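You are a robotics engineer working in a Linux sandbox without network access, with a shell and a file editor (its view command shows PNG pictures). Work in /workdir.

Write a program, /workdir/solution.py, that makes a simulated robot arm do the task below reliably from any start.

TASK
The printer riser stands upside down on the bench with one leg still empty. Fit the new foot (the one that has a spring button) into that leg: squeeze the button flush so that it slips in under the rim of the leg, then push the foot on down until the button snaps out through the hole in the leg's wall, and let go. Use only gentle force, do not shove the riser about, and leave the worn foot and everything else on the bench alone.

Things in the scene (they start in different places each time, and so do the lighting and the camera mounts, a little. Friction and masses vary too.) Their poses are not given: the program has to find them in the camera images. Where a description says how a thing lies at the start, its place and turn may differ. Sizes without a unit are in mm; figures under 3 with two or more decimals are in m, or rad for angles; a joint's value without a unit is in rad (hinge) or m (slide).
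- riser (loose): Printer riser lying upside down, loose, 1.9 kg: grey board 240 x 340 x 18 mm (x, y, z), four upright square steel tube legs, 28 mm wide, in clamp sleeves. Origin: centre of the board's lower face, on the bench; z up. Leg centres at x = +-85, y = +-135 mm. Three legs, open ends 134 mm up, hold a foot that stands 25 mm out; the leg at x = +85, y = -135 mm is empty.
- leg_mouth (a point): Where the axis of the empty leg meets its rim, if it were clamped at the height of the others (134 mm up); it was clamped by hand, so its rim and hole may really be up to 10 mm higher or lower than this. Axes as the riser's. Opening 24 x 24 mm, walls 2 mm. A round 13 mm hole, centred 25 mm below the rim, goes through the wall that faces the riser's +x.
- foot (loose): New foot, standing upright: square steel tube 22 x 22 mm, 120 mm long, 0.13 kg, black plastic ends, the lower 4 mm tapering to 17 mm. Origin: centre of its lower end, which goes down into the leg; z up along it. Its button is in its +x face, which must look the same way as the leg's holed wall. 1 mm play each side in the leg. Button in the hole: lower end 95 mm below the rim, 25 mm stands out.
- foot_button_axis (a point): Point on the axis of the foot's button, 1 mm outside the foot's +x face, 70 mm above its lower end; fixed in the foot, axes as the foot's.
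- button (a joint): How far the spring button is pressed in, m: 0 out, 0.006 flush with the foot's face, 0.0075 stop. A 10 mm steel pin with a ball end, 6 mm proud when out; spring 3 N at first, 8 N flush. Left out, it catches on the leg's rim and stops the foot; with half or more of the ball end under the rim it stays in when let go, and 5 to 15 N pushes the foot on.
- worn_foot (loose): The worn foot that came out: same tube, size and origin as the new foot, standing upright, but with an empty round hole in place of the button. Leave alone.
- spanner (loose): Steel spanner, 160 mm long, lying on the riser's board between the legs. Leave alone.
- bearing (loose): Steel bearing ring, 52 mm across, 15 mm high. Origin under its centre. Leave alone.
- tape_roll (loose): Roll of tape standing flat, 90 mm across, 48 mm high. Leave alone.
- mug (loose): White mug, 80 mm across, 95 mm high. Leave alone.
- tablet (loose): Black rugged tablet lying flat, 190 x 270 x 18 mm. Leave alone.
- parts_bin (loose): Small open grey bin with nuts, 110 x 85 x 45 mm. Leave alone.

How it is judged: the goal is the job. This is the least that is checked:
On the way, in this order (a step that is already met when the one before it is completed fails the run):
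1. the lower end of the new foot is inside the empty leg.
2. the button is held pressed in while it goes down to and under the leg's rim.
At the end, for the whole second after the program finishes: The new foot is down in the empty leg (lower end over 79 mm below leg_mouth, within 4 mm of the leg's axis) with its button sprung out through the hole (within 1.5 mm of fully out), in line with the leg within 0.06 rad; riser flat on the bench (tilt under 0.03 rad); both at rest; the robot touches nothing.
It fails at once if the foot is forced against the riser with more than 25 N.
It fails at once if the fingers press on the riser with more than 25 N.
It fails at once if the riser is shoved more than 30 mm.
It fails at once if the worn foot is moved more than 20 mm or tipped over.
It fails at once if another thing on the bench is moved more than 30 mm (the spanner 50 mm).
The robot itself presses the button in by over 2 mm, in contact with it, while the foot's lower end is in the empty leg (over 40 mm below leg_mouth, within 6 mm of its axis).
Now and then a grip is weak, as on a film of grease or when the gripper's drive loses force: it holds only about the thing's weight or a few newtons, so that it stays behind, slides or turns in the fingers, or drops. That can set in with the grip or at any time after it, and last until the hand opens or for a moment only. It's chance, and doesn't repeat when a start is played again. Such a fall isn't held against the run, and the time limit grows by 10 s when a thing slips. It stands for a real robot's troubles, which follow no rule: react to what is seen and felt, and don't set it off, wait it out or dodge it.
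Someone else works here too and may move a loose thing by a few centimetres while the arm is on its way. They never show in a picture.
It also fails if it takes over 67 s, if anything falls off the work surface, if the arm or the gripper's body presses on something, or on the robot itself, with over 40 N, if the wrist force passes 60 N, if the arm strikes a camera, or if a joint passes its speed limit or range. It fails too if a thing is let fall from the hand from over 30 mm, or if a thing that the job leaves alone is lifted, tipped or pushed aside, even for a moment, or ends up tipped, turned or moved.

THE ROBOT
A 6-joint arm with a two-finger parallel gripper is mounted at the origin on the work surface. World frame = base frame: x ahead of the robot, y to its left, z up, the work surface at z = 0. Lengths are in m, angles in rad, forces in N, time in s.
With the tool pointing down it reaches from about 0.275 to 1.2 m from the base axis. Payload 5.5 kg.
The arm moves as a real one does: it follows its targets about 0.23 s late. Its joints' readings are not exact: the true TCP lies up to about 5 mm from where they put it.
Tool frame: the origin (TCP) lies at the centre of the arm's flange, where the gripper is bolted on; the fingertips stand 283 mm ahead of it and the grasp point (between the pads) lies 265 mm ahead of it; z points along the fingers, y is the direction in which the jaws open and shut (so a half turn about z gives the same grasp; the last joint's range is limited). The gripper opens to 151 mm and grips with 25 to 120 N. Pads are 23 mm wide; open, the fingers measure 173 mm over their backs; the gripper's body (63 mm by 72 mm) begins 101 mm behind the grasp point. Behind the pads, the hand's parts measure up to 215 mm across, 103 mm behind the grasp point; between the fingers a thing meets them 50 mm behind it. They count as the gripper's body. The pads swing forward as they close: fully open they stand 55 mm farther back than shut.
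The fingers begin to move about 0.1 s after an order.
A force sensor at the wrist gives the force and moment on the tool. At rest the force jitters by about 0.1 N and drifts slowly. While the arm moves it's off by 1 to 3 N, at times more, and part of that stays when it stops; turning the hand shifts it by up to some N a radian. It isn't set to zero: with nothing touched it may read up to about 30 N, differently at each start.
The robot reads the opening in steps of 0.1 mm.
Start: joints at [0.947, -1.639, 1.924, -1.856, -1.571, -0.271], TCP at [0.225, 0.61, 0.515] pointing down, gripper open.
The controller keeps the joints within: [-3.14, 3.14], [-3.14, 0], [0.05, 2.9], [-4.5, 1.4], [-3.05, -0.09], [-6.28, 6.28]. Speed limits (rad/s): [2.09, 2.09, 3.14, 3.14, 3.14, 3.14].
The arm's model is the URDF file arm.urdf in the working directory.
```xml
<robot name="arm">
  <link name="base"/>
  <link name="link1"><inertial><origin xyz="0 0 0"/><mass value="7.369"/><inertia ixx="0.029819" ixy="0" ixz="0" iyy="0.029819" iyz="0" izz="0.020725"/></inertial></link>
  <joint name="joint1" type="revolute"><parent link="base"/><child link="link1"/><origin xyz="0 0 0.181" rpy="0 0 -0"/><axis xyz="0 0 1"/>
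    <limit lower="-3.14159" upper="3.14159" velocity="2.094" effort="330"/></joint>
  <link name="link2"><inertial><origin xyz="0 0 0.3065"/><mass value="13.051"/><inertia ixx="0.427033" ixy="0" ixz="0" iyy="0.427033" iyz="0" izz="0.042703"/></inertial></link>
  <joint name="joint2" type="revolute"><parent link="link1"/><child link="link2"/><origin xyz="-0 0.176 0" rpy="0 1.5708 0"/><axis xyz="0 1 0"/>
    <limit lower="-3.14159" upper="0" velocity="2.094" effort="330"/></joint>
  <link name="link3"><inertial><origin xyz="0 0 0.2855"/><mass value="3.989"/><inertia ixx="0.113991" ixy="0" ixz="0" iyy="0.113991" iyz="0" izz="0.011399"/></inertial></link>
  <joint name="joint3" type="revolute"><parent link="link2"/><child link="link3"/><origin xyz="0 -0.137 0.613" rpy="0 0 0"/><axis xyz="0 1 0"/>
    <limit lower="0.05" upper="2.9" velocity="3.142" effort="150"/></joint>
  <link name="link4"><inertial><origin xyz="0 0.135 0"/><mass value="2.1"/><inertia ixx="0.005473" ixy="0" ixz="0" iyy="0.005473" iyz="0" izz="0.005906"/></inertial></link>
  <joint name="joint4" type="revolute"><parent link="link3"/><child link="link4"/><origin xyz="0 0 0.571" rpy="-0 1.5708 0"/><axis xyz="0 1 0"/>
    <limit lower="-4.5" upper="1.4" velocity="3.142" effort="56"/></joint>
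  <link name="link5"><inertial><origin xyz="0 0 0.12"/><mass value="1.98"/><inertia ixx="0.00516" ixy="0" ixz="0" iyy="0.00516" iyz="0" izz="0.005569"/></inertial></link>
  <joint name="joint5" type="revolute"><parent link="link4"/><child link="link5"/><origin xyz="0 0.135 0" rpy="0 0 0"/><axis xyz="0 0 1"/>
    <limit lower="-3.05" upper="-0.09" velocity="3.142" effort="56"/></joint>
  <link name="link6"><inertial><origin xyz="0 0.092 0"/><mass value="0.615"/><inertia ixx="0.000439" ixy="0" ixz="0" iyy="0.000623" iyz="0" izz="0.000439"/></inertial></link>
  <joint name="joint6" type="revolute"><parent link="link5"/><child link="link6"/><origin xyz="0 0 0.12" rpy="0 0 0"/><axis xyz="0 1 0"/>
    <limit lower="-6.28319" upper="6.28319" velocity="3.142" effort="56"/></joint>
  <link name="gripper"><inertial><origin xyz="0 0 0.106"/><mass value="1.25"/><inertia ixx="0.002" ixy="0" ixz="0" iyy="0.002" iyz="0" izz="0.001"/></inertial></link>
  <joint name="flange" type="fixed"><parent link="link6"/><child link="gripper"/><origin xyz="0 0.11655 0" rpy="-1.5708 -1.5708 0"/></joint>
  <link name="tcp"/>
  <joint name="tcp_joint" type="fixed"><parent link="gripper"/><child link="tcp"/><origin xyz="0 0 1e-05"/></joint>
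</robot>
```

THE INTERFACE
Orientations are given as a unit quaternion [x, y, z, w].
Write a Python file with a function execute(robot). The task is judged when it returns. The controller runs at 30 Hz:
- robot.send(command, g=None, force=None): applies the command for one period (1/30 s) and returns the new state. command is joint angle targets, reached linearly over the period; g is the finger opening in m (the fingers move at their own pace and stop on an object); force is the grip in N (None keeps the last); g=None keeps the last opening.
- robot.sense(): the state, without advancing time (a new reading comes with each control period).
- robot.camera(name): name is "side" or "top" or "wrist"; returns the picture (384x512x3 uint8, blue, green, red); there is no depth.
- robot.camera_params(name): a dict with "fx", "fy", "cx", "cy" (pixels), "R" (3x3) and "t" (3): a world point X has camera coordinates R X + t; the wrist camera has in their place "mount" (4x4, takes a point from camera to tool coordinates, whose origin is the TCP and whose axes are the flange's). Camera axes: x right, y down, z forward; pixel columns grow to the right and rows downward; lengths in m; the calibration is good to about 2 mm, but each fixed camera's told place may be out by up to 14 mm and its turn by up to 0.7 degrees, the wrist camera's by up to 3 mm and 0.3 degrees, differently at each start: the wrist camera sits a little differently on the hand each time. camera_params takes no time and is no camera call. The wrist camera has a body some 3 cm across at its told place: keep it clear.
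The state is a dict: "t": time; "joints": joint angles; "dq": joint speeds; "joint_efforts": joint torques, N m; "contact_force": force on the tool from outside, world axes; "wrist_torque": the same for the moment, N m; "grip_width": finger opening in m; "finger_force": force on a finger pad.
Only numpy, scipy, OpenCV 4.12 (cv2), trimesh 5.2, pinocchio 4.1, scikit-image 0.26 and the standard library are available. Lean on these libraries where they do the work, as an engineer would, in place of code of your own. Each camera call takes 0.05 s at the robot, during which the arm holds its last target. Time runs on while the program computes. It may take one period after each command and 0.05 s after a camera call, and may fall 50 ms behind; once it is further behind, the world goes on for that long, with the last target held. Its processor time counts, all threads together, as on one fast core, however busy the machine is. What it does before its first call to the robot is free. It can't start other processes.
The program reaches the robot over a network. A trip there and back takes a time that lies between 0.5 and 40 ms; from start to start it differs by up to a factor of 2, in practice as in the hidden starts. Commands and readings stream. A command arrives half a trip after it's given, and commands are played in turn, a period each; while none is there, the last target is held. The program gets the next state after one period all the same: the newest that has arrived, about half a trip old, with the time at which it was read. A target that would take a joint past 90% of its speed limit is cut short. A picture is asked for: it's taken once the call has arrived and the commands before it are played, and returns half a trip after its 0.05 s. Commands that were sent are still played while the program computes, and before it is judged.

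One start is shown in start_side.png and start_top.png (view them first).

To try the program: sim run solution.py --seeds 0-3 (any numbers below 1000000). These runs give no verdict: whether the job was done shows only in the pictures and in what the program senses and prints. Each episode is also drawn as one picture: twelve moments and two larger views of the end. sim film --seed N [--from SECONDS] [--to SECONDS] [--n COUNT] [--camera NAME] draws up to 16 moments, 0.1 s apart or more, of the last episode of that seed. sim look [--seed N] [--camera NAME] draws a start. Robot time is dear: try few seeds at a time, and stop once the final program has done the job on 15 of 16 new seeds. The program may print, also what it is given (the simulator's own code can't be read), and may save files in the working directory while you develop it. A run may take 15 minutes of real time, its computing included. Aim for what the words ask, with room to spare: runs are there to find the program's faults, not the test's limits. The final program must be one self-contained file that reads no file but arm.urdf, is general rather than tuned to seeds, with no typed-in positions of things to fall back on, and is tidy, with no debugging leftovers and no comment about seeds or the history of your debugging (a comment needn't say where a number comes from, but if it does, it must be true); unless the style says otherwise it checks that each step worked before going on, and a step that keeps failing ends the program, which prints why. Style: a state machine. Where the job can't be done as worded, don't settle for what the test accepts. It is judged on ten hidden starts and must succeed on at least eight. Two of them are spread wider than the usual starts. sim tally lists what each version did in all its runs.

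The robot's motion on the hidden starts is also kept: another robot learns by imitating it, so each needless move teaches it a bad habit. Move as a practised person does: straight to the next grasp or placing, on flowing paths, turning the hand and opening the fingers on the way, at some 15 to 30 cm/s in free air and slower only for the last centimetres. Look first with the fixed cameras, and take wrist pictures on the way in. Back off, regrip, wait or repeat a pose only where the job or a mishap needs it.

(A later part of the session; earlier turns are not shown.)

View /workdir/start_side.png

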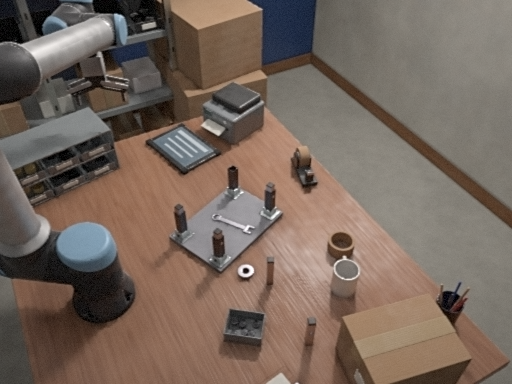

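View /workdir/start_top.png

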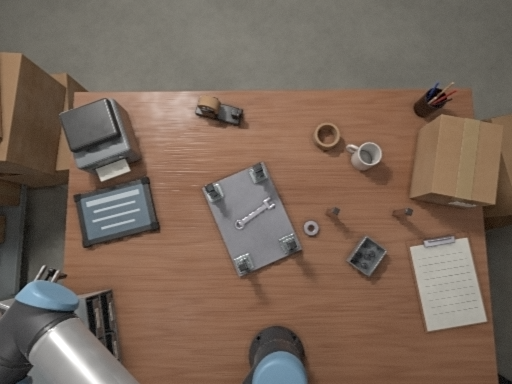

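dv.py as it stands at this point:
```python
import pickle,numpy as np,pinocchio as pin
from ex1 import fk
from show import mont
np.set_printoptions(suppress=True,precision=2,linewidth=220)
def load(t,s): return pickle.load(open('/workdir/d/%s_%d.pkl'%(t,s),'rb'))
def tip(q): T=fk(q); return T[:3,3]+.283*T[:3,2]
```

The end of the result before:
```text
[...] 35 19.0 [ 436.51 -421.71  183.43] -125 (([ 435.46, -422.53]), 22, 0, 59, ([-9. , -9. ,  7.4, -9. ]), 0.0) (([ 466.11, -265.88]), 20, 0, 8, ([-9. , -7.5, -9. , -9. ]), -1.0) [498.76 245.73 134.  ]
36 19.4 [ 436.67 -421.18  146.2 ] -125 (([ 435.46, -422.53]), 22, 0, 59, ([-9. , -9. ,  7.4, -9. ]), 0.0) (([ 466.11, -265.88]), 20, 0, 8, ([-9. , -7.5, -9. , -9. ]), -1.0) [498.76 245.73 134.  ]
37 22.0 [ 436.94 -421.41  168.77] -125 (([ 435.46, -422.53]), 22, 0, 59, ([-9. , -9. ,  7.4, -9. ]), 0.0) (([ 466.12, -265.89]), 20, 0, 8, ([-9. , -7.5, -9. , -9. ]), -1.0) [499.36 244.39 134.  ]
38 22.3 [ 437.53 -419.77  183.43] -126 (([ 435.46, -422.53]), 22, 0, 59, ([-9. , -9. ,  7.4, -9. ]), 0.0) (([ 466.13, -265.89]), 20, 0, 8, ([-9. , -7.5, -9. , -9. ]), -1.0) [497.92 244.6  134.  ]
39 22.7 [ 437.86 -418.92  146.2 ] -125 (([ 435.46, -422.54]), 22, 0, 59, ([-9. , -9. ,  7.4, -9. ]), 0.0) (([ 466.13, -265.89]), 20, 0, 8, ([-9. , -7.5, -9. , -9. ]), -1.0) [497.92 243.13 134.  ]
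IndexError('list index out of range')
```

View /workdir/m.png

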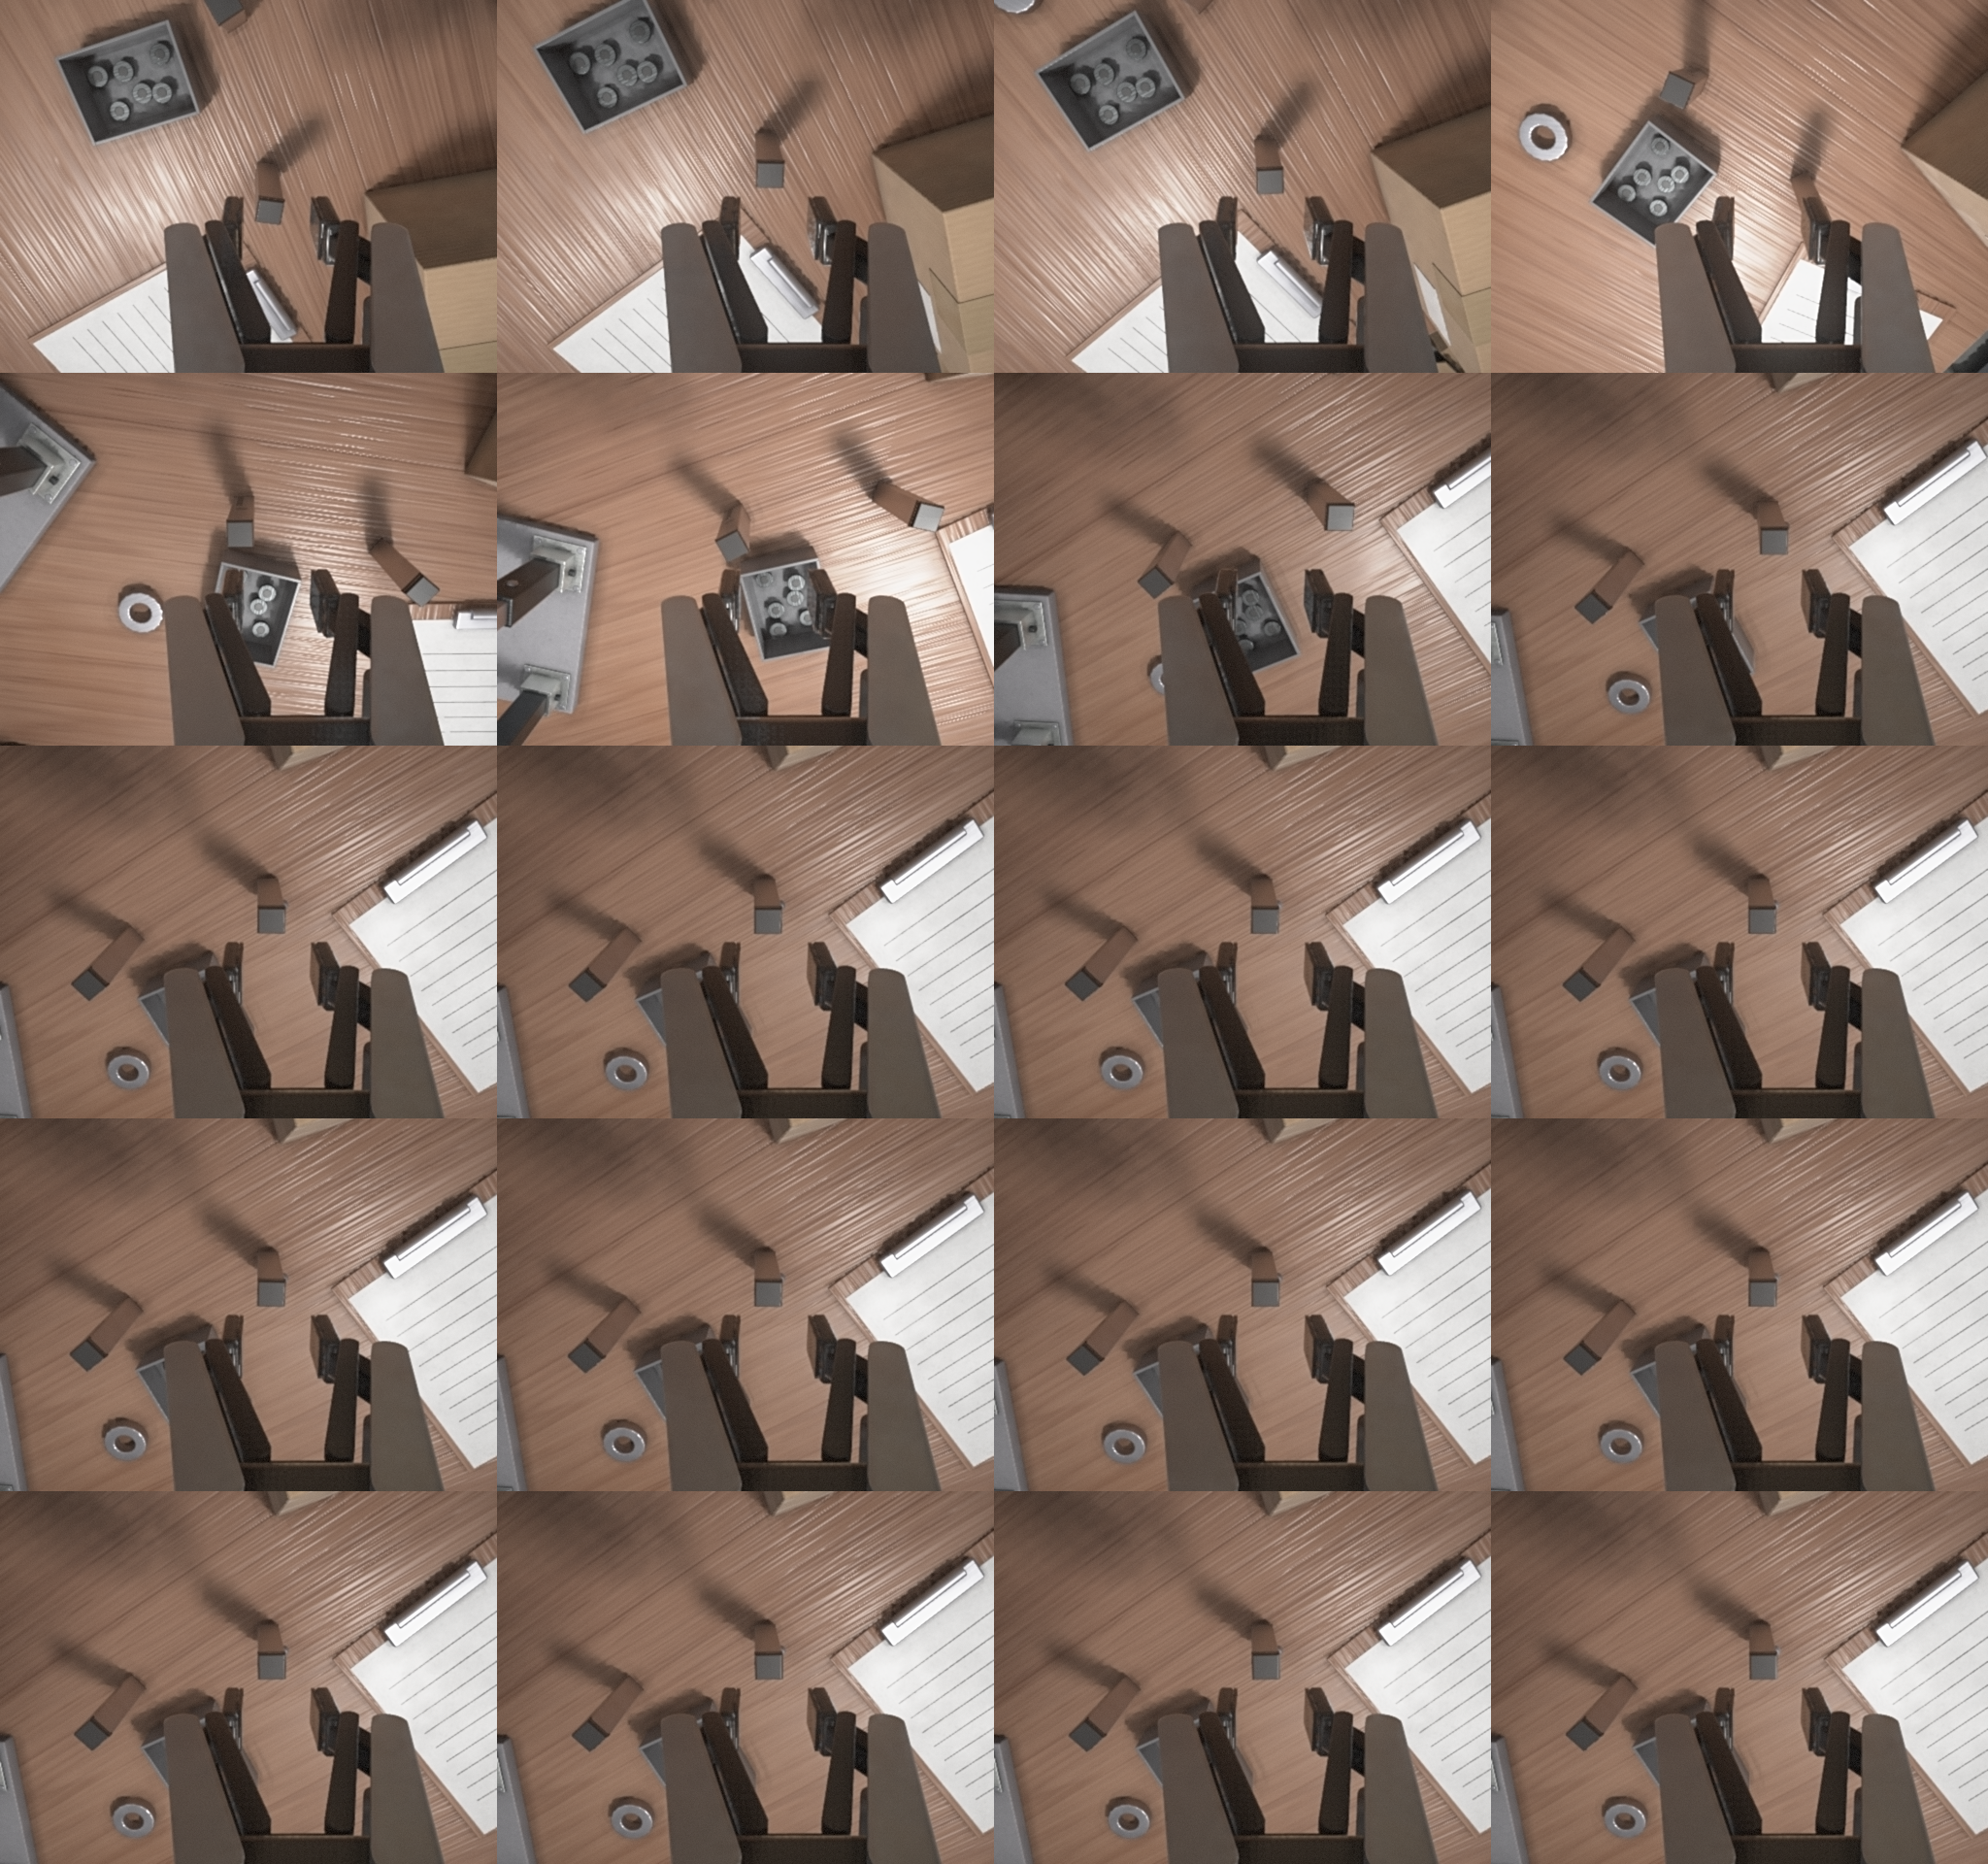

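```bash
cd /workdir; cat > tr.py <<'E'
import sys
from dv import *
import cv2
exec(open('p1.py').read())
MODEL=pin.buildModelFromUrdf('arm.urdf')
def ttip(q): return tip(q+JOINT_ERROR)
def trace(t,s,t0,t1,step=1):
  o=load(t,s);L=[l for l in o['log'] if t0<=l[3]['t']<=t1];z0=L[0][3]['contact_force']
  for q,g,f,st in L[::step]: print(round(st['t'],2),g,ttip(q)*1e3,ttip(st['joints'])*1e3,st['contact_force']-z0,round(st['grip_width']*1e3,1),round(st['finger_force'],1))
if __name__=='__main__': trace(sys.argv[1],int(sys.argv[2]),*map(float,sys.argv[3:5]),int(sys.argv[5]))
E
python3 tr.py b 22 10.3 15.5 2; python3 - <<'E'
from dv import *
import cv2
T=[]
for s in (21,22,23):
    o=load('b',s);k=[n for n in o['notes'] if n[2][0]=='grip'][0][1]
    P=o['pics'][k:];print(len(P))
    T+=[cv2.resize(p['im'][90:330,170:370],None,fx=2,fy=2,interpolation=cv2.INTER_CUBIC) for p in [P[0],P[2],P[-4],P[-2],P[-1]]]
    for n in o['notes']:
        if n[2][0]=='rim': print(n[1],round(n[2][1],2),*[x*1e3 for x in n[2][2:]])
mont(T,5,'m.png')
E
```

View /workdir/m.png

View /workdir/pics/film_35_22.png

```text
10.31 0.0 [605.79 231.1  208.09] [608.89 230.81 216.03] [0. 0. 0.] 20.1 59.8
10.38 0.0 [605.79 231.1  208.09] [607.48 230.91 212.73] [ 0.    0.08 -0.96] 20.1 59.8
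10.44 0.0 [605.79 231.1  208.09] [606.66 230.98 210.67] [ 0.05  0.38 -0.48] 20.1 59.8
10.51 0.0 [605.79 231.1  207.85] [606.22 231.03 209.49] [ 0.26  0.37 -0.41] 20.1 59.8
10.57 0.0 [605.79 231.1  207.39] [605.98 231.05 208.81] [ 0.05  0.22 -0.18] 20.1 59.8
10.64 0.0 [605.79 231.1  206.92] [605.86 231.07 208.35] [ 0.16  0.28 -0.15] 20.1 59.8
10.71 0.0 [605.79 231.1  206.45] [605.79 231.08 207.93] [ 0.28  0.34 -0.07] 20.1 59.8
10.78 0.0 [605.79 231.1  205.99] [605.75 231.08 207.51] [0.29 0.24 0.04] 20.1 59.8
10.84 0.0 [605.79 231.1  205.52] [605.73 231.09 207.06] [0.15 0.28 0.21] 20.1 59.8
10.91 0.0 [605.79 231.1  205.05] [605.7  231.09 206.6 ] [ 0.16  0.15 -0.03] 20.1 59.8
10.97 0.0 [605.79 231.1  204.59] [605.7  231.09 206.15] [0.06 0.26 0.02] 20.1 59.8
11.04 0.0 [605.79 231.1  204.12] [605.7  231.09 205.69] [ 0.37  0.29 -0.09] 20.1 59.8
11.11 0.0 [605.79 231.1  203.65] [605.69 231.09 205.22] [0.39 0.51 0.1 ] 20.1 59.8
11.18 0.0 [605.79 231.1  203.19] [605.69 231.09 204.76] [0.27 0.4  0.05] 20.1 59.8
11.24 0.0 [605.79 231.1  202.72] [605.69 231.09 204.29] [0.16 0.36 0.01] 20.1 59.8
11.31 0.0 [605.79 231.1  202.25] [605.69 231.09 203.83] [0.22 0.44 0.09] 20.1 59.8
11.38 0.0 [605.79 231.1  201.79] [605.68 231.09 203.36] [0.14 0.32 0.05] 20.1 59.8
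11.44 0.0 [605.79 231.1  201.32] [605.68 231.09 202.89] [ 0.3   0.39 -0.15] 20.1 59.8
11.51 0.0 [605.79 231.1  200.85] [605.69 231.08 202.43] [ 0.23  0.47 -0.28] 20.1 59.8
11.57 0.0 [605.79 231.1  200.39] [605.68 231.09 201.95] [ 0.31  0.28 -0.22] 20.1 59.8
11.64 0.0 [605.79 231.1  199.92] [605.68 231.1  201.48] [0.34 0.18 0.12] 20.1 59.8
11.71 0.0 [605.79 231.1  199.45] [605.69 231.09 201.03] [0.36 0.18 0.09] 20.1 59.8
11.78 0.0 [605.79 231.1  198.99] [605.7  231.12 200.57] [0.45 0.65 0.46] 20.1 60.1
11.84 0.0 [605.79 231.1  198.52] [605.75 231.17 200.17] [0.1  0.97 1.75] 20.1 60.2
11.91 0.0 [605.79 231.1  198.05] [605.73 231.23 199.72] [-0.01  1.6   0.61] 20.1 60.1
11.97 0.0 [605.79 231.1  197.59] [605.68 231.25 199.2 ] [-0.18  1.68  0.4 ] 20.1 60.1
12.04 0.0 [605.79 231.11 197.12] [605.68 231.26 198.72] [-0.22  1.84  0.3 ] 20.1 60.1
12.11 0.0 [605.78 231.12 196.65] [605.68 231.27 198.26] [-0.24  1.84  0.38] 20.1 60.2
12.18 0.0 [605.78 231.13 196.19] [605.67 231.28 197.79] [-0.1   2.05  0.26] 20.1 60.2
12.24 0.0 [605.78 231.14 195.72] [605.68 231.28 197.32] [-0.14  1.92  0.23] 20.1 60.2
12.31 0.0 [605.78 231.15 195.25] [605.67 231.3  196.85] [-0.26  1.86  0.27] 20.1 60.2
12.38 0.0 [605.78 231.16 194.79] [605.67 231.3  196.39] [-0.08  1.77  0.27] 20.1 60.2
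12.44 0.0 [605.78 231.17 194.32] [605.67 231.31 195.93] [-0.19  1.87  0.45] 20.1 60.2
12.51 0.0 [605.77 231.18 192.85] [605.67 231.31 195.45] [-0.29  1.75  0.51] 20.1 60.2
12.57 0.0 [605.77 231.19 190.05] [605.68 231.31 194.94] [-0.36  1.82  0.74] 20.1 60.2
12.64 0.0 [605.77 231.19 186.72] [605.7  231.32 194.13] [-0.24  1.66  0.79] 20.1 60.2
12.71 0.0 [605.77 231.2  183.39] [605.72 231.33 192.66] [-0.46  1.7   0.57] 20.1 60.2
12.78 0.0 [605.76 231.2  180.05] [605.71 231.34 190.51] [-0.38  1.61  0.65] 20.1 60.2
12.84 0.0 [605.76 231.21 176.72] [605.7  231.34 187.88] [-0.5   1.64  0.26] 20.1 60.2
12.91 0.0 [605.76 231.22 173.39] [605.69 231.34 184.93] [-0.54  1.79  0.4 ] 20.1 60.2
12.97 0.0 [605.76 231.22 170.05] [605.68 231.35 181.82] [-0.12  1.73  0.59] 20.1 60.2
13.04 0.0 [605.75 231.23 166.72] [605.68 231.35 178.62] [-0.31  1.47  0.03] 20.1 60.2
13.11 0.0 [605.75 231.23 163.39] [605.67 231.36 175.35] [-0.48  1.97 -0.07] 20.1 60.2
13.18 0.0 [605.75 231.24 160.05] [605.68 231.36 172.07] [-0.14  1.65  0.12] 20.1 60.2
13.24 0.0 [605.75 231.24 156.72] [605.67 231.36 168.74] [-0.03  1.12  0.25] 20.1 60.2
13.31 0.0 [605.75 231.25 153.39] [605.66 231.36 165.42] [-0.1   1.7   0.63] 20.1 60.1
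13.38 0.0 [605.75 231.25 150.05] [605.67 231.37 162.09] [-0.43  1.81  0.3 ] 20.1 60.1
13.44 0.0 [605.74 231.26 146.72] [605.66 231.37 158.77] [-0.44  1.45  0.59] 20.1 60.1
13.51 0.0 [605.74 231.26 143.39] [605.66 231.37 155.44] [-0.19  1.35  0.32] 20.1 60.1
13.57 0.0 [605.74 231.26 140.05] [605.65 231.37 152.1 ] [-0.22  1.35  0.23] 20.1 60.1
13.64 0.0 [605.74 231.26 136.89] [605.66 231.37 148.78] [-0.16  1.52  0.4 ] 20.1 60.1
13.71 0.0 [605.74 231.26 134.39] [605.65 231.37 145.44] [-0.12  1.67  0.41] 20.1 60.1
13.78 0.0 [605.74 231.27 132.56] [605.65 231.38 142.19] [-0.11  2.2  -0.03] 20.1 60.1
13.84 0.0 [605.74 231.29 131.37] [605.63 231.37 139.18] [-0.21  2.17  0.04] 20.1 60.1
13.91 0.0 [605.74 231.3  130.75] [605.62 231.38 136.6 ] [0.27 1.46 0.35] 20.1 60.1
13.97 0.0 [605.74 231.3  130.29] [605.63 231.33 134.54] [-0.13  0.29  1.17] 20.1 60.8
14.04 0.0 [605.74 231.3  129.82] [605.64 231.3  133.01] [-0.57  0.14  1.19] 20.1 61.0
14.11 0.0 [605.66 231.29 131.86] [605.92 231.29 132.49] [-12.52  -1.82  26.49] 20.3 75.4
14.18 0.0 [605.39 231.24 131.68] [606.35 231.3  132.43] [-11.74  -2.19  29.82] 20.3 77.6
14.24 0.03 [605.26 231.21 132.66] [606.41 231.3  132.49] [-9.48 -1.9  24.12] 20.3 75.6
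14.31 0.03 [605.26 231.21 132.66] [606.32 231.29 132.56] [-5.8  -1.36 18.21] 20.3 72.3
14.38 0.03 [605.26 231.21 132.66] [605.85 231.21 132.3 ] [-0.48  0.34  0.56] 26.6 0.0
14.44 0.03 [605.26 231.21 135.66] [605.45 231.22 132.16] [0.05 0.18 1.01] 30.0 0.0
14.51 0.03 [605.26 231.21 142.66] [605.29 231.21 132.43] [0.15 0.29 0.85] 30.0 0.0
14.57 0.03 [605.26 231.21 153.66] [605.16 231.2  133.61] [0.15 0.42 0.01] 30.0 0.0
14.64 0.03 [605.26 231.21 166.33] [605.04 231.18 136.75] [ 0.74  0.16 -0.34] 30.0 0.0
14.71 0.03 [605.26 231.21 176.33] [605.02 231.18 142.63] [-0.22  0.32 -0.62] 30.0 0.0
14.78 0.03 [605.26 231.21 183.67] [605.18 231.19 150.93] [-0.14  0.38  0.63] 30.0 0.0
14.84 0.03 [605.26 231.21 188.35] [605.41 231.22 160.2 ] [0.05 0.52 0.76] 30.0 0.0
14.91 0.03 [605.26 231.21 190.35] [605.59 231.24 169.02] [-0.75  0.16  1.17] 30.0 0.0
14.97 0.03 [605.26 231.21 190.35] [605.67 231.26 176.48] [-0.12  0.44  1.75] 30.0 0.0
15.04 0.03 [605.26 231.21 190.35] [605.68 231.25 182.01] [0.   0.54 1.34] 30.0 0.0
15.11 0.03 [605.26 231.21 190.35] [605.62 231.25 185.56] [0.04 0.42 1.6 ] 30.0 0.0
15.18 0.0 [605.26 231.21 190.35] [605.5  231.25 187.65] [0.58 0.56 1.19] 30.0 0.0
15.24 0.0 [605.26 231.21 190.35] [605.42 231.23 188.85] [0.27 0.16 1.25] 28.5 0.0
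15.31 0.0 [605.26 231.21 190.35] [605.36 231.23 189.51] [0.26 0.32 0.96] 18.4 0.0
15.38 0.0 [605.26 231.21 190.35] [605.34 231.22 189.89] [0.26 0.32 1.03] 7.7 0.0
15.44 0.0 [605.26 231.21 189.89] [605.3  231.21 190.09] [0.14 0.09 1.02] 0.2 0.0
11
3 3.7 [447.74 322.07 134.  ] [445.81 323.96 134.  ] [ 504.55  175.64 2956.75]
19 3.72 [447.14 323.44 134.  ] [447.06 321.67 134.  ] [ 506.11  175.48 2956.71]
20 3.81 [446.89 323.89 135.53] [447.05 323.35 135.53] [ 506.27  175.87 2960.19]
21 4.0 [446.67 323.77 135.33] [446.92 323.72 135.33] [ 506.11  175.99 2958.64]
10
17 3.71 [605.49 229.56 134.  ] [604.95 229.1  134.  ] [ 462.89  156.52 1481.25]
18 3.7 [605.08 230.59 134.01] [605.49 229.55 134.01] [ 462.84  157.89 1480.41]
19 3.3 [605.49 231.26 131.22] [605.72 230.99 131.22] [ 462.72  158.89 1476.09]
20 3.6 [605.99 231.03 130.09] [605.77 231.3  130.09] [ 462.82  158.57 1477.32]
9
6 3.43 [ 495.86 -105.88  134.  ] [ 493.71 -104.51  134.  ] [ 526.01   51.72 5517.39]
7 3.02 [ 496.9  -105.85  134.  ] [ 495.84 -105.88  134.  ] [ 527.76   50.68 5522.27]
8 3.43 [ 497.42 -103.78  133.29] [ 496.59 -106.09  133.29] [ 529.35   50.85 5520.38]
21 2.8 [ 496.24 -101.5   135.53] [ 496.51 -105.21  135.53] [ 528.19   51.15 5521.31]
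22 2.93 [ 496.89 -101.49  134.11] [ 496.18 -101.16  134.11] [ 527.47   51.43 5518.91]
23 2.82 [ 496.01 -102.36  137.8 ] [ 496.54 -102.17  137.8 ] [ 527.56   51.29 5518.41]
```

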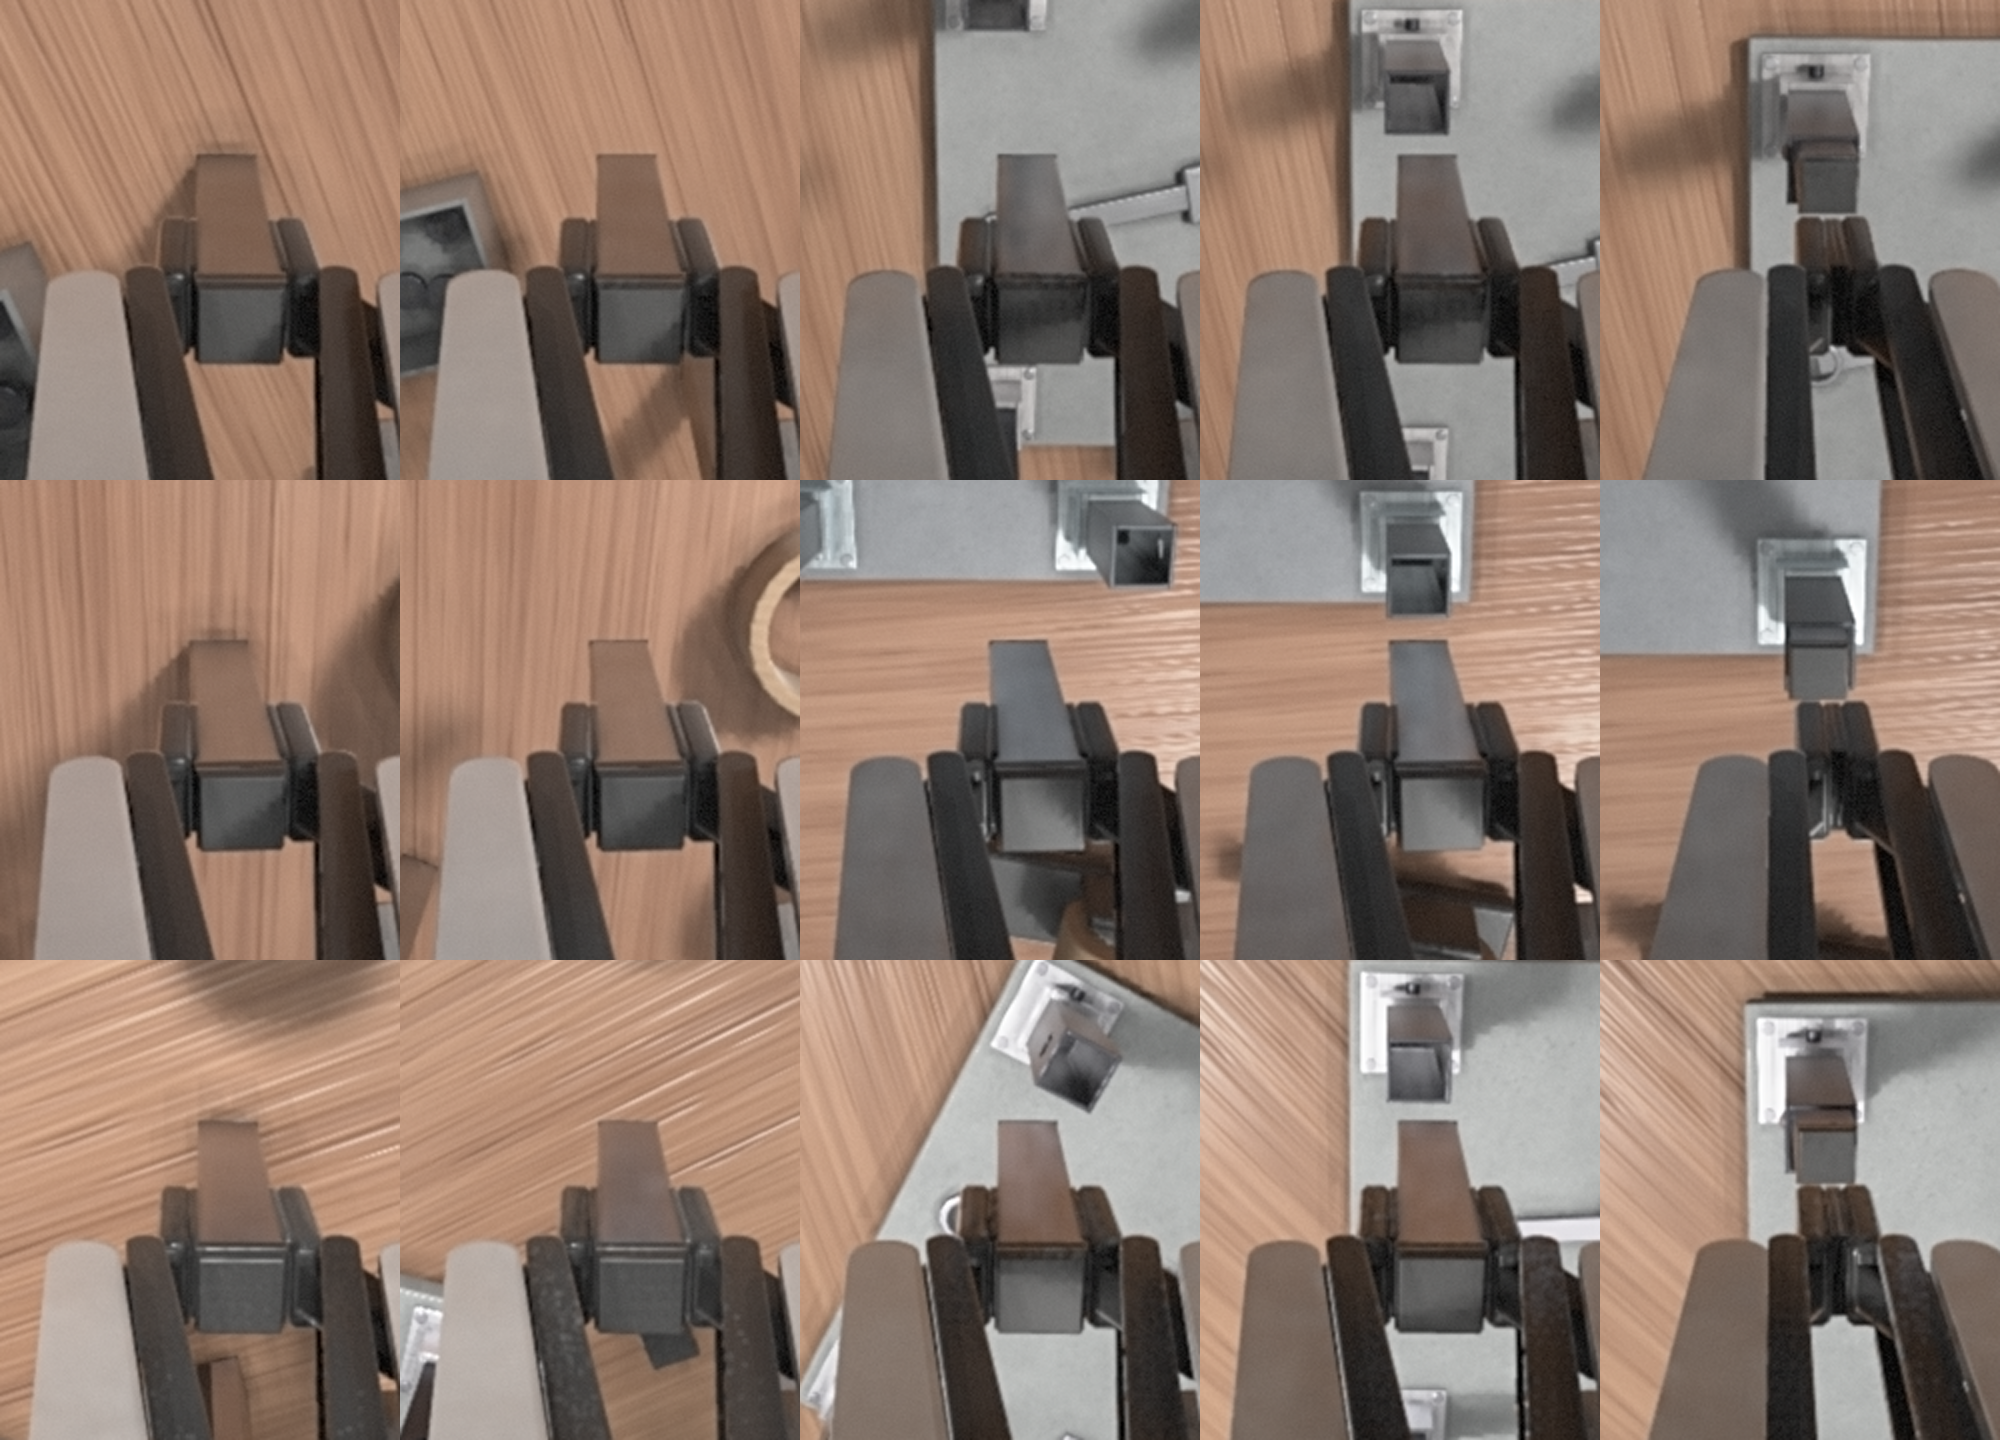

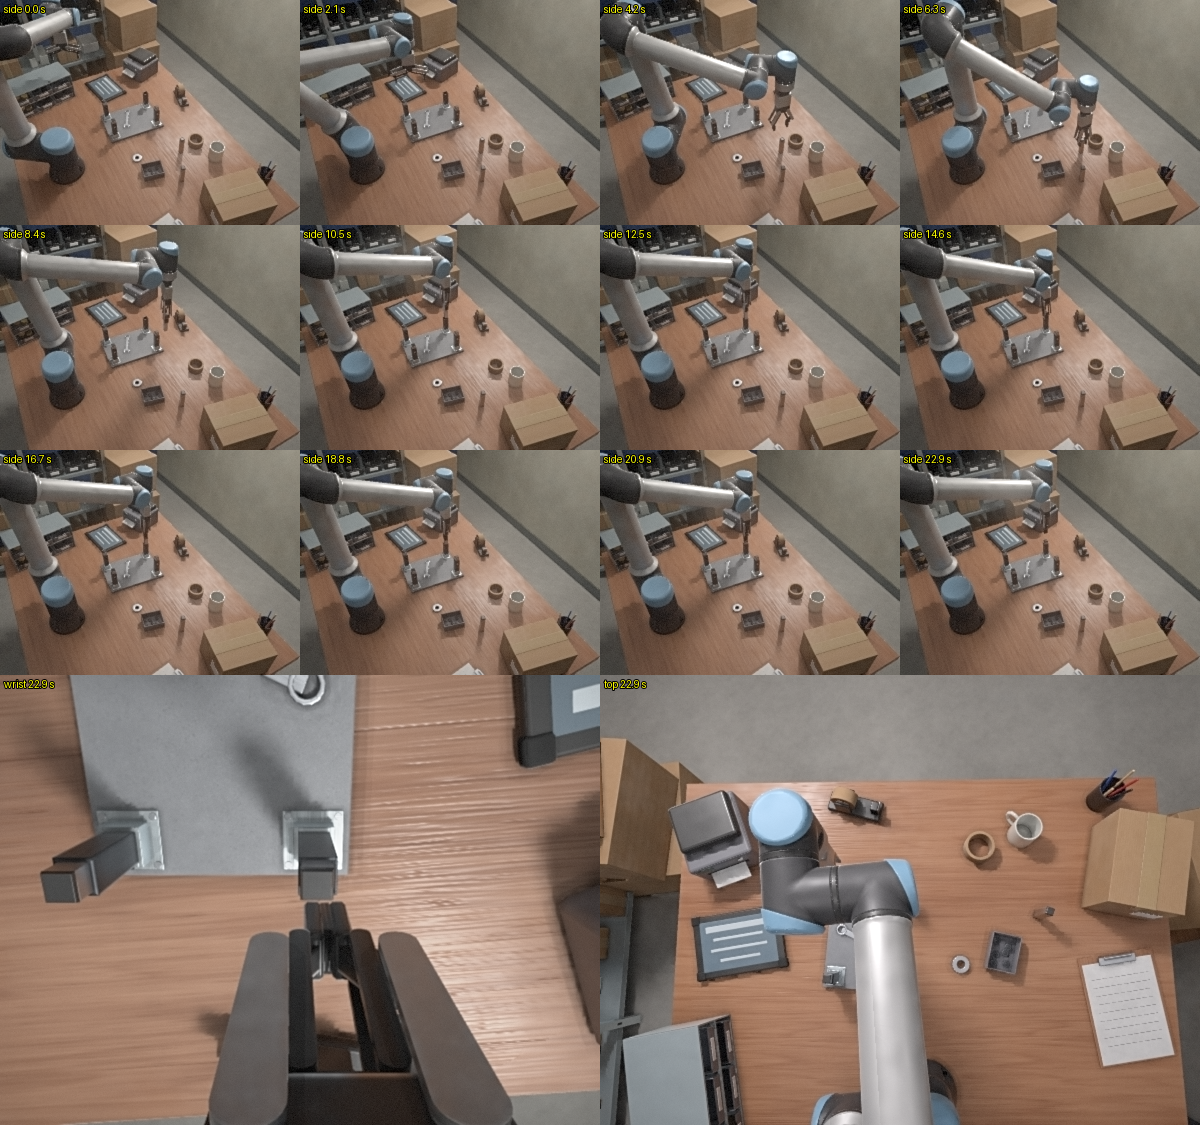

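```bash
cd /workdir; python3 tr.py b 22 15.4 21 4; python3 tr.py b 23 16.4 22 6;python3 tr.py b 21 14.2 14.9 1; sim film --seed 22 --from 14.0 --to 16.2 --n 12 --camera wrist
```

View /workdir/pics/part_0_22.png

```text
15.41 0.0 [605.26 231.21 190.12] [605.33 231.22 190.01] [0. 0. 0.] 2.3 0.0
15.54 0.0 [605.26 231.21 189.19] [605.29 231.21 190.16] [-0.04  0.16 -0.08] 0.0 0.0
15.68 0.0 [605.26 231.21 188.25] [605.28 231.21 189.73] [-0.08 -0.15 -0.23] 0.0 0.0
15.81 0.0 [605.26 231.21 187.32] [605.28 231.21 188.96] [ 0.1  -0.08 -0.25] 0.0 0.0
15.94 0.0 [605.26 231.21 186.39] [605.26 231.21 188.06] [ 0.06 -0.03  0.02] 0.0 0.0
16.07 0.0 [605.26 231.21 185.45] [605.26 231.21 187.15] [-0.06  0.07 -0.11] 0.0 0.0
16.21 0.0 [605.26 231.21 184.52] [605.27 231.21 186.22] [ 0.12 -0.09 -0.29] 0.0 0.0
16.34 0.0 [605.26 231.21 183.59] [605.26 231.21 185.29] [ 0.06 -0.05 -0.14] 0.0 0.0
16.48 0.0 [605.26 231.21 182.65] [605.26 231.21 184.36] [-0.14  0.12 -0.07] -0.0 0.0
16.61 0.0 [605.26 231.21 181.72] [605.26 231.21 183.43] [-0.16  0.35  0.01] 0.0 0.0
16.74 0.0 [605.26 231.21 180.79] [605.27 231.21 182.49] [0.02 0.25 0.15] -0.0 0.0
16.88 0.0 [605.26 231.21 179.85] [605.3  231.23 181.6 ] [-0.15  0.49  1.26] 0.0 0.6
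17.01 0.0 [605.26 231.21 178.92] [605.34 231.24 180.73] [-0.42  0.2   1.18] 0.0 0.6
17.14 0.0 [605.26 231.21 177.99] [605.35 231.26 179.81] [-0.31  0.52  1.52] 0.0 0.7
17.27 0.0 [605.26 231.21 177.05] [605.36 231.26 178.89] [-0.3   0.62  1.43] 0.0 0.7
17.41 0.0 [605.26 231.21 176.12] [605.36 231.28 177.95] [-0.24  0.85  1.12] 0.0 0.7
17.54 0.0 [605.26 231.21 175.19] [605.36 231.29 177.03] [-0.27  0.64  1.34] 0.0 0.6
17.68 0.0 [605.26 231.21 174.25] [605.36 231.31 176.1 ] [0.01 0.96 1.59] 0.0 0.8
17.81 0.0 [605.26 231.21 173.32] [605.37 231.32 175.17] [0.01 1.21 1.71] 0.0 0.8
17.94 0.0 [605.26 231.21 172.39] [605.37 231.33 174.25] [-0.12  1.53  1.56] 0.0 0.7
18.07 0.0 [605.26 231.22 171.45] [605.36 231.34 173.3 ] [-0.39  1.44  1.38] 0.0 0.7
18.21 0.0 [605.26 231.23 170.52] [605.35 231.34 172.37] [-0.25  1.3   1.35] 0.0 0.7
18.34 0.0 [605.26 231.23 169.59] [605.34 231.34 171.43] [0.07 1.34 1.35] -0.0 0.6
18.48 0.0 [605.26 231.23 168.65] [605.35 231.35 170.5 ] [0.1  1.32 1.34] -0.0 0.6
18.61 0.0 [605.26 231.23 167.72] [605.35 231.35 169.56] [0.05 1.21 1.56] -0.0 0.8
18.74 0.0 [605.26 231.23 166.79] [605.34 231.36 168.61] [0.04 1.21 1.63] -0.0 0.8
18.88 0.0 [605.26 231.23 165.85] [605.34 231.35 167.7 ] [-0.19  1.35  1.2 ] -0.0 0.7
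19.01 0.0 [605.25 231.24 164.92] [605.33 231.36 166.75] [-0.24  1.32  1.41] -0.0 0.6
19.14 0.0 [605.25 231.24 163.99] [605.32 231.33 165.8 ] [0.01 0.76 1.1 ] -0.0 0.4
19.27 0.0 [605.25 231.24 163.05] [605.28 231.25 164.8 ] [-0.16  0.3  -0.01] -0.0 0.1
19.41 0.0 [605.25 231.24 162.12] [605.25 231.24 163.82] [-0.05  0.31 -0.2 ] 0.0 0.0
19.54 0.0 [605.25 231.24 161.19] [605.25 231.24 162.89] [-0.11  0.24  0.03] -0.0 0.0
19.68 0.0 [605.25 231.24 160.25] [605.26 231.23 161.96] [-0.18  0.16 -0.13] 0.0 0.0
19.81 0.0 [605.25 231.24 159.32] [605.26 231.23 161.03] [-0.18  0.17 -0.22] 0.0 0.0
19.94 0.0 [605.25 231.24 158.39] [605.26 231.23 160.1 ] [ 0.05  0.09 -0.04] 0.0 0.0
20.07 0.0 [605.25 231.24 157.45] [605.25 231.24 159.15] [ 0.01 -0.15 -0.13] -0.0 0.0
20.21 0.0 [605.25 231.24 156.52] [605.26 231.24 158.23] [-0.07 -0.08  0.02] 0.0 0.0
20.34 0.0 [605.25 231.24 155.59] [605.26 231.24 157.29] [0.04 0.05 0.1 ] -0.0 0.0
20.48 0.0 [605.25 231.24 154.65] [605.26 231.23 156.36] [0.05 0.17 0.52] 0.0 0.2
20.61 0.0 [605.25 231.24 155.38] [605.61 231.26 155.78] [ 0.5  -0.06  5.37] -0.0 2.7
20.74 0.0 [605.25 231.24 155.86] [605.9  231.27 155.63] [ 0.34 -0.17  6.76] -0.0 3.4
20.88 0.0 [605.25 231.24 168.93] [605.66 231.24 155.97] [ 0.45 -0.19  1.59] -0.0 1.1
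16.4 0.0 [ 496.62 -102.16  194.28] [ 496.74 -102.24  193.05] [0. 0. 0.] 24.9 0.0
16.6 0.0 [ 496.62 -102.16  193.82] [ 496.64 -102.17  194.06] [ 0.13  0.31 -0.06] 0.0 0.0
16.8 0.0 [ 496.62 -102.16  192.42] [ 496.64 -102.17  193.86] [0.39 0.28 0.03] -0.0 0.0
17.0 0.0 [ 496.62 -102.16  191.02] [ 496.63 -102.17  192.73] [ 0.17  0.53 -0.01] 0.0 0.0
17.2 0.0 [ 496.62 -102.16  189.62] [ 496.63 -102.16  191.37] [0.1  0.22 0.23] 0.0 0.0
17.4 0.0 [ 496.62 -102.16  188.22] [ 496.62 -102.16  189.98] [0.3  0.16 0.19] 0.0 0.0
17.6 0.0 [ 496.62 -102.16  186.82] [ 496.62 -102.16  188.58] [0.46 0.23 0.3 ] 0.0 0.0
17.8 0.0 [ 496.62 -102.16  185.42] [ 496.62 -102.17  187.18] [0.07 0.25 0.34] 0.0 0.0
18.0 0.0 [ 496.62 -102.16  184.02] [ 496.62 -102.17  185.77] [0.05 0.29 0.29] 0.0 0.0
18.2 0.0 [ 496.62 -102.16  182.62] [ 496.72 -102.22  184.49] [0.39 0.32 1.12] 0.0 0.5
18.4 0.0 [ 496.62 -102.16  181.22] [ 496.74 -102.23  183.11] [0.45 0.18 1.25] 0.0 0.6
18.6 0.0 [ 496.62 -102.16  179.82] [ 496.76 -102.24  181.73] [ 0.85 -0.18  1.31] 0.0 0.6
18.8 0.0 [ 496.62 -102.16  178.42] [ 496.79 -102.26  180.35] [ 0.89 -0.34  1.18] 0.0 0.5
19.0 0.0 [ 496.62 -102.16  177.02] [ 496.79 -102.27  178.96] [ 1.09 -0.35  1.26] 0.0 0.7
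19.2 0.0 [ 496.62 -102.16  175.62] [ 496.78 -102.26  177.54] [ 0.81 -0.11  1.34] 0.0 0.5
19.4 0.0 [ 496.62 -102.16  174.22] [ 496.77 -102.26  176.14] [0.96 0.   1.07] 0.0 0.5
19.6 0.0 [ 496.62 -102.16  172.82] [ 496.77 -102.25  174.73] [ 0.93 -0.3   1.31] 0.0 0.4
19.8 0.0 [ 496.62 -102.16  171.42] [ 496.77 -102.25  173.33] [ 0.96 -0.32  0.9 ] 0.0 0.4
20.0 0.0 [ 496.62 -102.16  170.02] [ 496.77 -102.25  171.93] [ 1.15 -0.09  0.91] 0.0 0.4
20.2 0.0 [ 496.62 -102.16  168.62] [ 496.77 -102.24  170.51] [ 0.59 -0.02  1.23] 0.0 0.4
20.4 0.0 [ 496.62 -102.16  167.22] [ 496.67 -102.18  169.03] [0.02 0.01 0.3 ] 0.0 0.0
20.6 0.0 [ 496.62 -102.16  165.82] [ 496.62 -102.16  167.58] [-0.05  0.29  0.25] 0.0 0.0
20.8 0.0 [ 496.62 -102.16  164.42] [ 496.63 -102.16  166.18] [-0.01  0.4   0.42] 0.0 0.0
21.0 0.0 [ 496.62 -102.16  163.02] [ 496.61 -102.16  164.77] [0.24 0.23 0.5 ] 0.0 0.0
21.2 0.0 [ 496.62 -102.16  161.62] [ 496.62 -102.17  163.38] [0.05 0.18 0.33] 0.0 0.0
21.4 0.0 [ 496.62 -102.16  160.22] [ 496.62 -102.16  161.98] [0.19 0.21 0.45] 0.0 0.0
21.6 0.0 [ 496.62 -102.16  158.82] [ 496.63 -102.16  160.59] [0.17 0.25 0.28] 0.0 0.0
21.8 0.0 [ 496.62 -102.16  159.14] [ 496.89 -102.34  159.54] [-0.84  0.71  7.59] -0.0 3.7
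22.0 0.0 [ 496.62 -102.16  168.01] [ 497.04 -102.44  159.58] [-0.73  0.6   6.68] -0.0 3.3
14.2 0.0 [446.54 323.78 140.46] [446.27 323.77 151.89] [0. 0. 0.] 20.1 59.8
14.23 0.0 [446.54 323.78 139.28] [446.28 323.77 150.23] [-0.34  0.22  0.07] 20.1 59.8
14.27 0.0 [446.54 323.78 138.28] [446.27 323.76 148.58] [-0.5   0.26  0.15] 20.1 59.8
14.3 0.0 [446.53 323.78 137.43] [446.26 323.76 146.96] [-0.8  -0.04 -0.24] 20.1 59.8
14.33 0.0 [446.53 323.78 136.76] [446.27 323.76 145.43] [-0.25 -0.21 -0.7 ] 20.1 59.8
14.37 0.0 [446.53 323.78 136.23] [446.25 323.75 143.95] [-0.01 -0.06 -0.71] 20.1 59.8
14.4 0.0 [446.53 323.78 135.85] [446.25 323.74 142.6 ] [-0.25 -0.   -0.47] 20.1 59.8
14.43 0.0 [446.53 323.78 135.6 ] [446.23 323.74 141.36] [-0.12 -0.28 -0.86] 20.1 59.8
14.47 0.0 [446.53 323.78 135.37] [446.23 323.74 140.25] [ 0.25 -0.07 -0.57] 20.1 59.8
14.5 0.0 [446.53 323.78 135.14] [446.24 323.73 139.28] [0.51 0.04 0.05] 20.1 60.2
14.53 0.0 [446.53 323.78 134.9 ] [446.29 323.74 138.47] [0.52 0.2  0.6 ] 20.1 60.4
14.57 0.0 [446.53 323.78 134.67] [446.32 323.74 137.78] [ 0.67 -0.21  0.62] 20.1 60.5
14.6 0.0 [446.53 323.78 134.44] [446.35 323.75 137.19] [ 0.8  -0.05  0.31] 20.1 60.6
14.63 0.0 [446.53 323.78 134.2 ] [446.36 323.75 136.68] [ 0.88 -0.24  0.32] 20.1 60.6
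14.67 0.0 [446.53 323.78 133.97] [446.37 323.75 136.23] [-0.33 -0.74  5.26] 20.1 64.4
14.7 0.0 [446.53 323.78 135.47] [446.53 323.79 136.06] [-4.16 -1.93 14.33] 20.1 69.1
14.73 0.0 [446.48 323.76 135.3 ] [446.75 323.87 136.01] [-4.2  -2.08 16.43] 20.1 70.0
14.77 0.0 [446.42 323.74 135.25] [446.94 323.94 135.98] [-4.55 -2.   18.49] 20.1 71.1
14.8 0.03 [446.42 323.74 136.18] [447.05 323.99 135.99] [-4.27 -1.98 17.4 ] 20.1 70.6
14.83 0.03 [446.42 323.74 136.18] [447.06 323.99 135.99] [-4.35 -1.83 16.99] 20.1 70.5
14.87 0.03 [446.42 323.74 136.18] [447.05 323.99 136.02] [-3.69 -1.57 15.44] 20.1 69.9
14.9 0.03 [446.42 323.74 136.18] [446.99 323.97 136.03] [-0.22  0.89  0.45] 21.7 13.7
picture: /workdir/pics/part_1_22.png
```

```text
The path /workdir/pics/part_0_22.png does not exist. Please provide a valid path.
```

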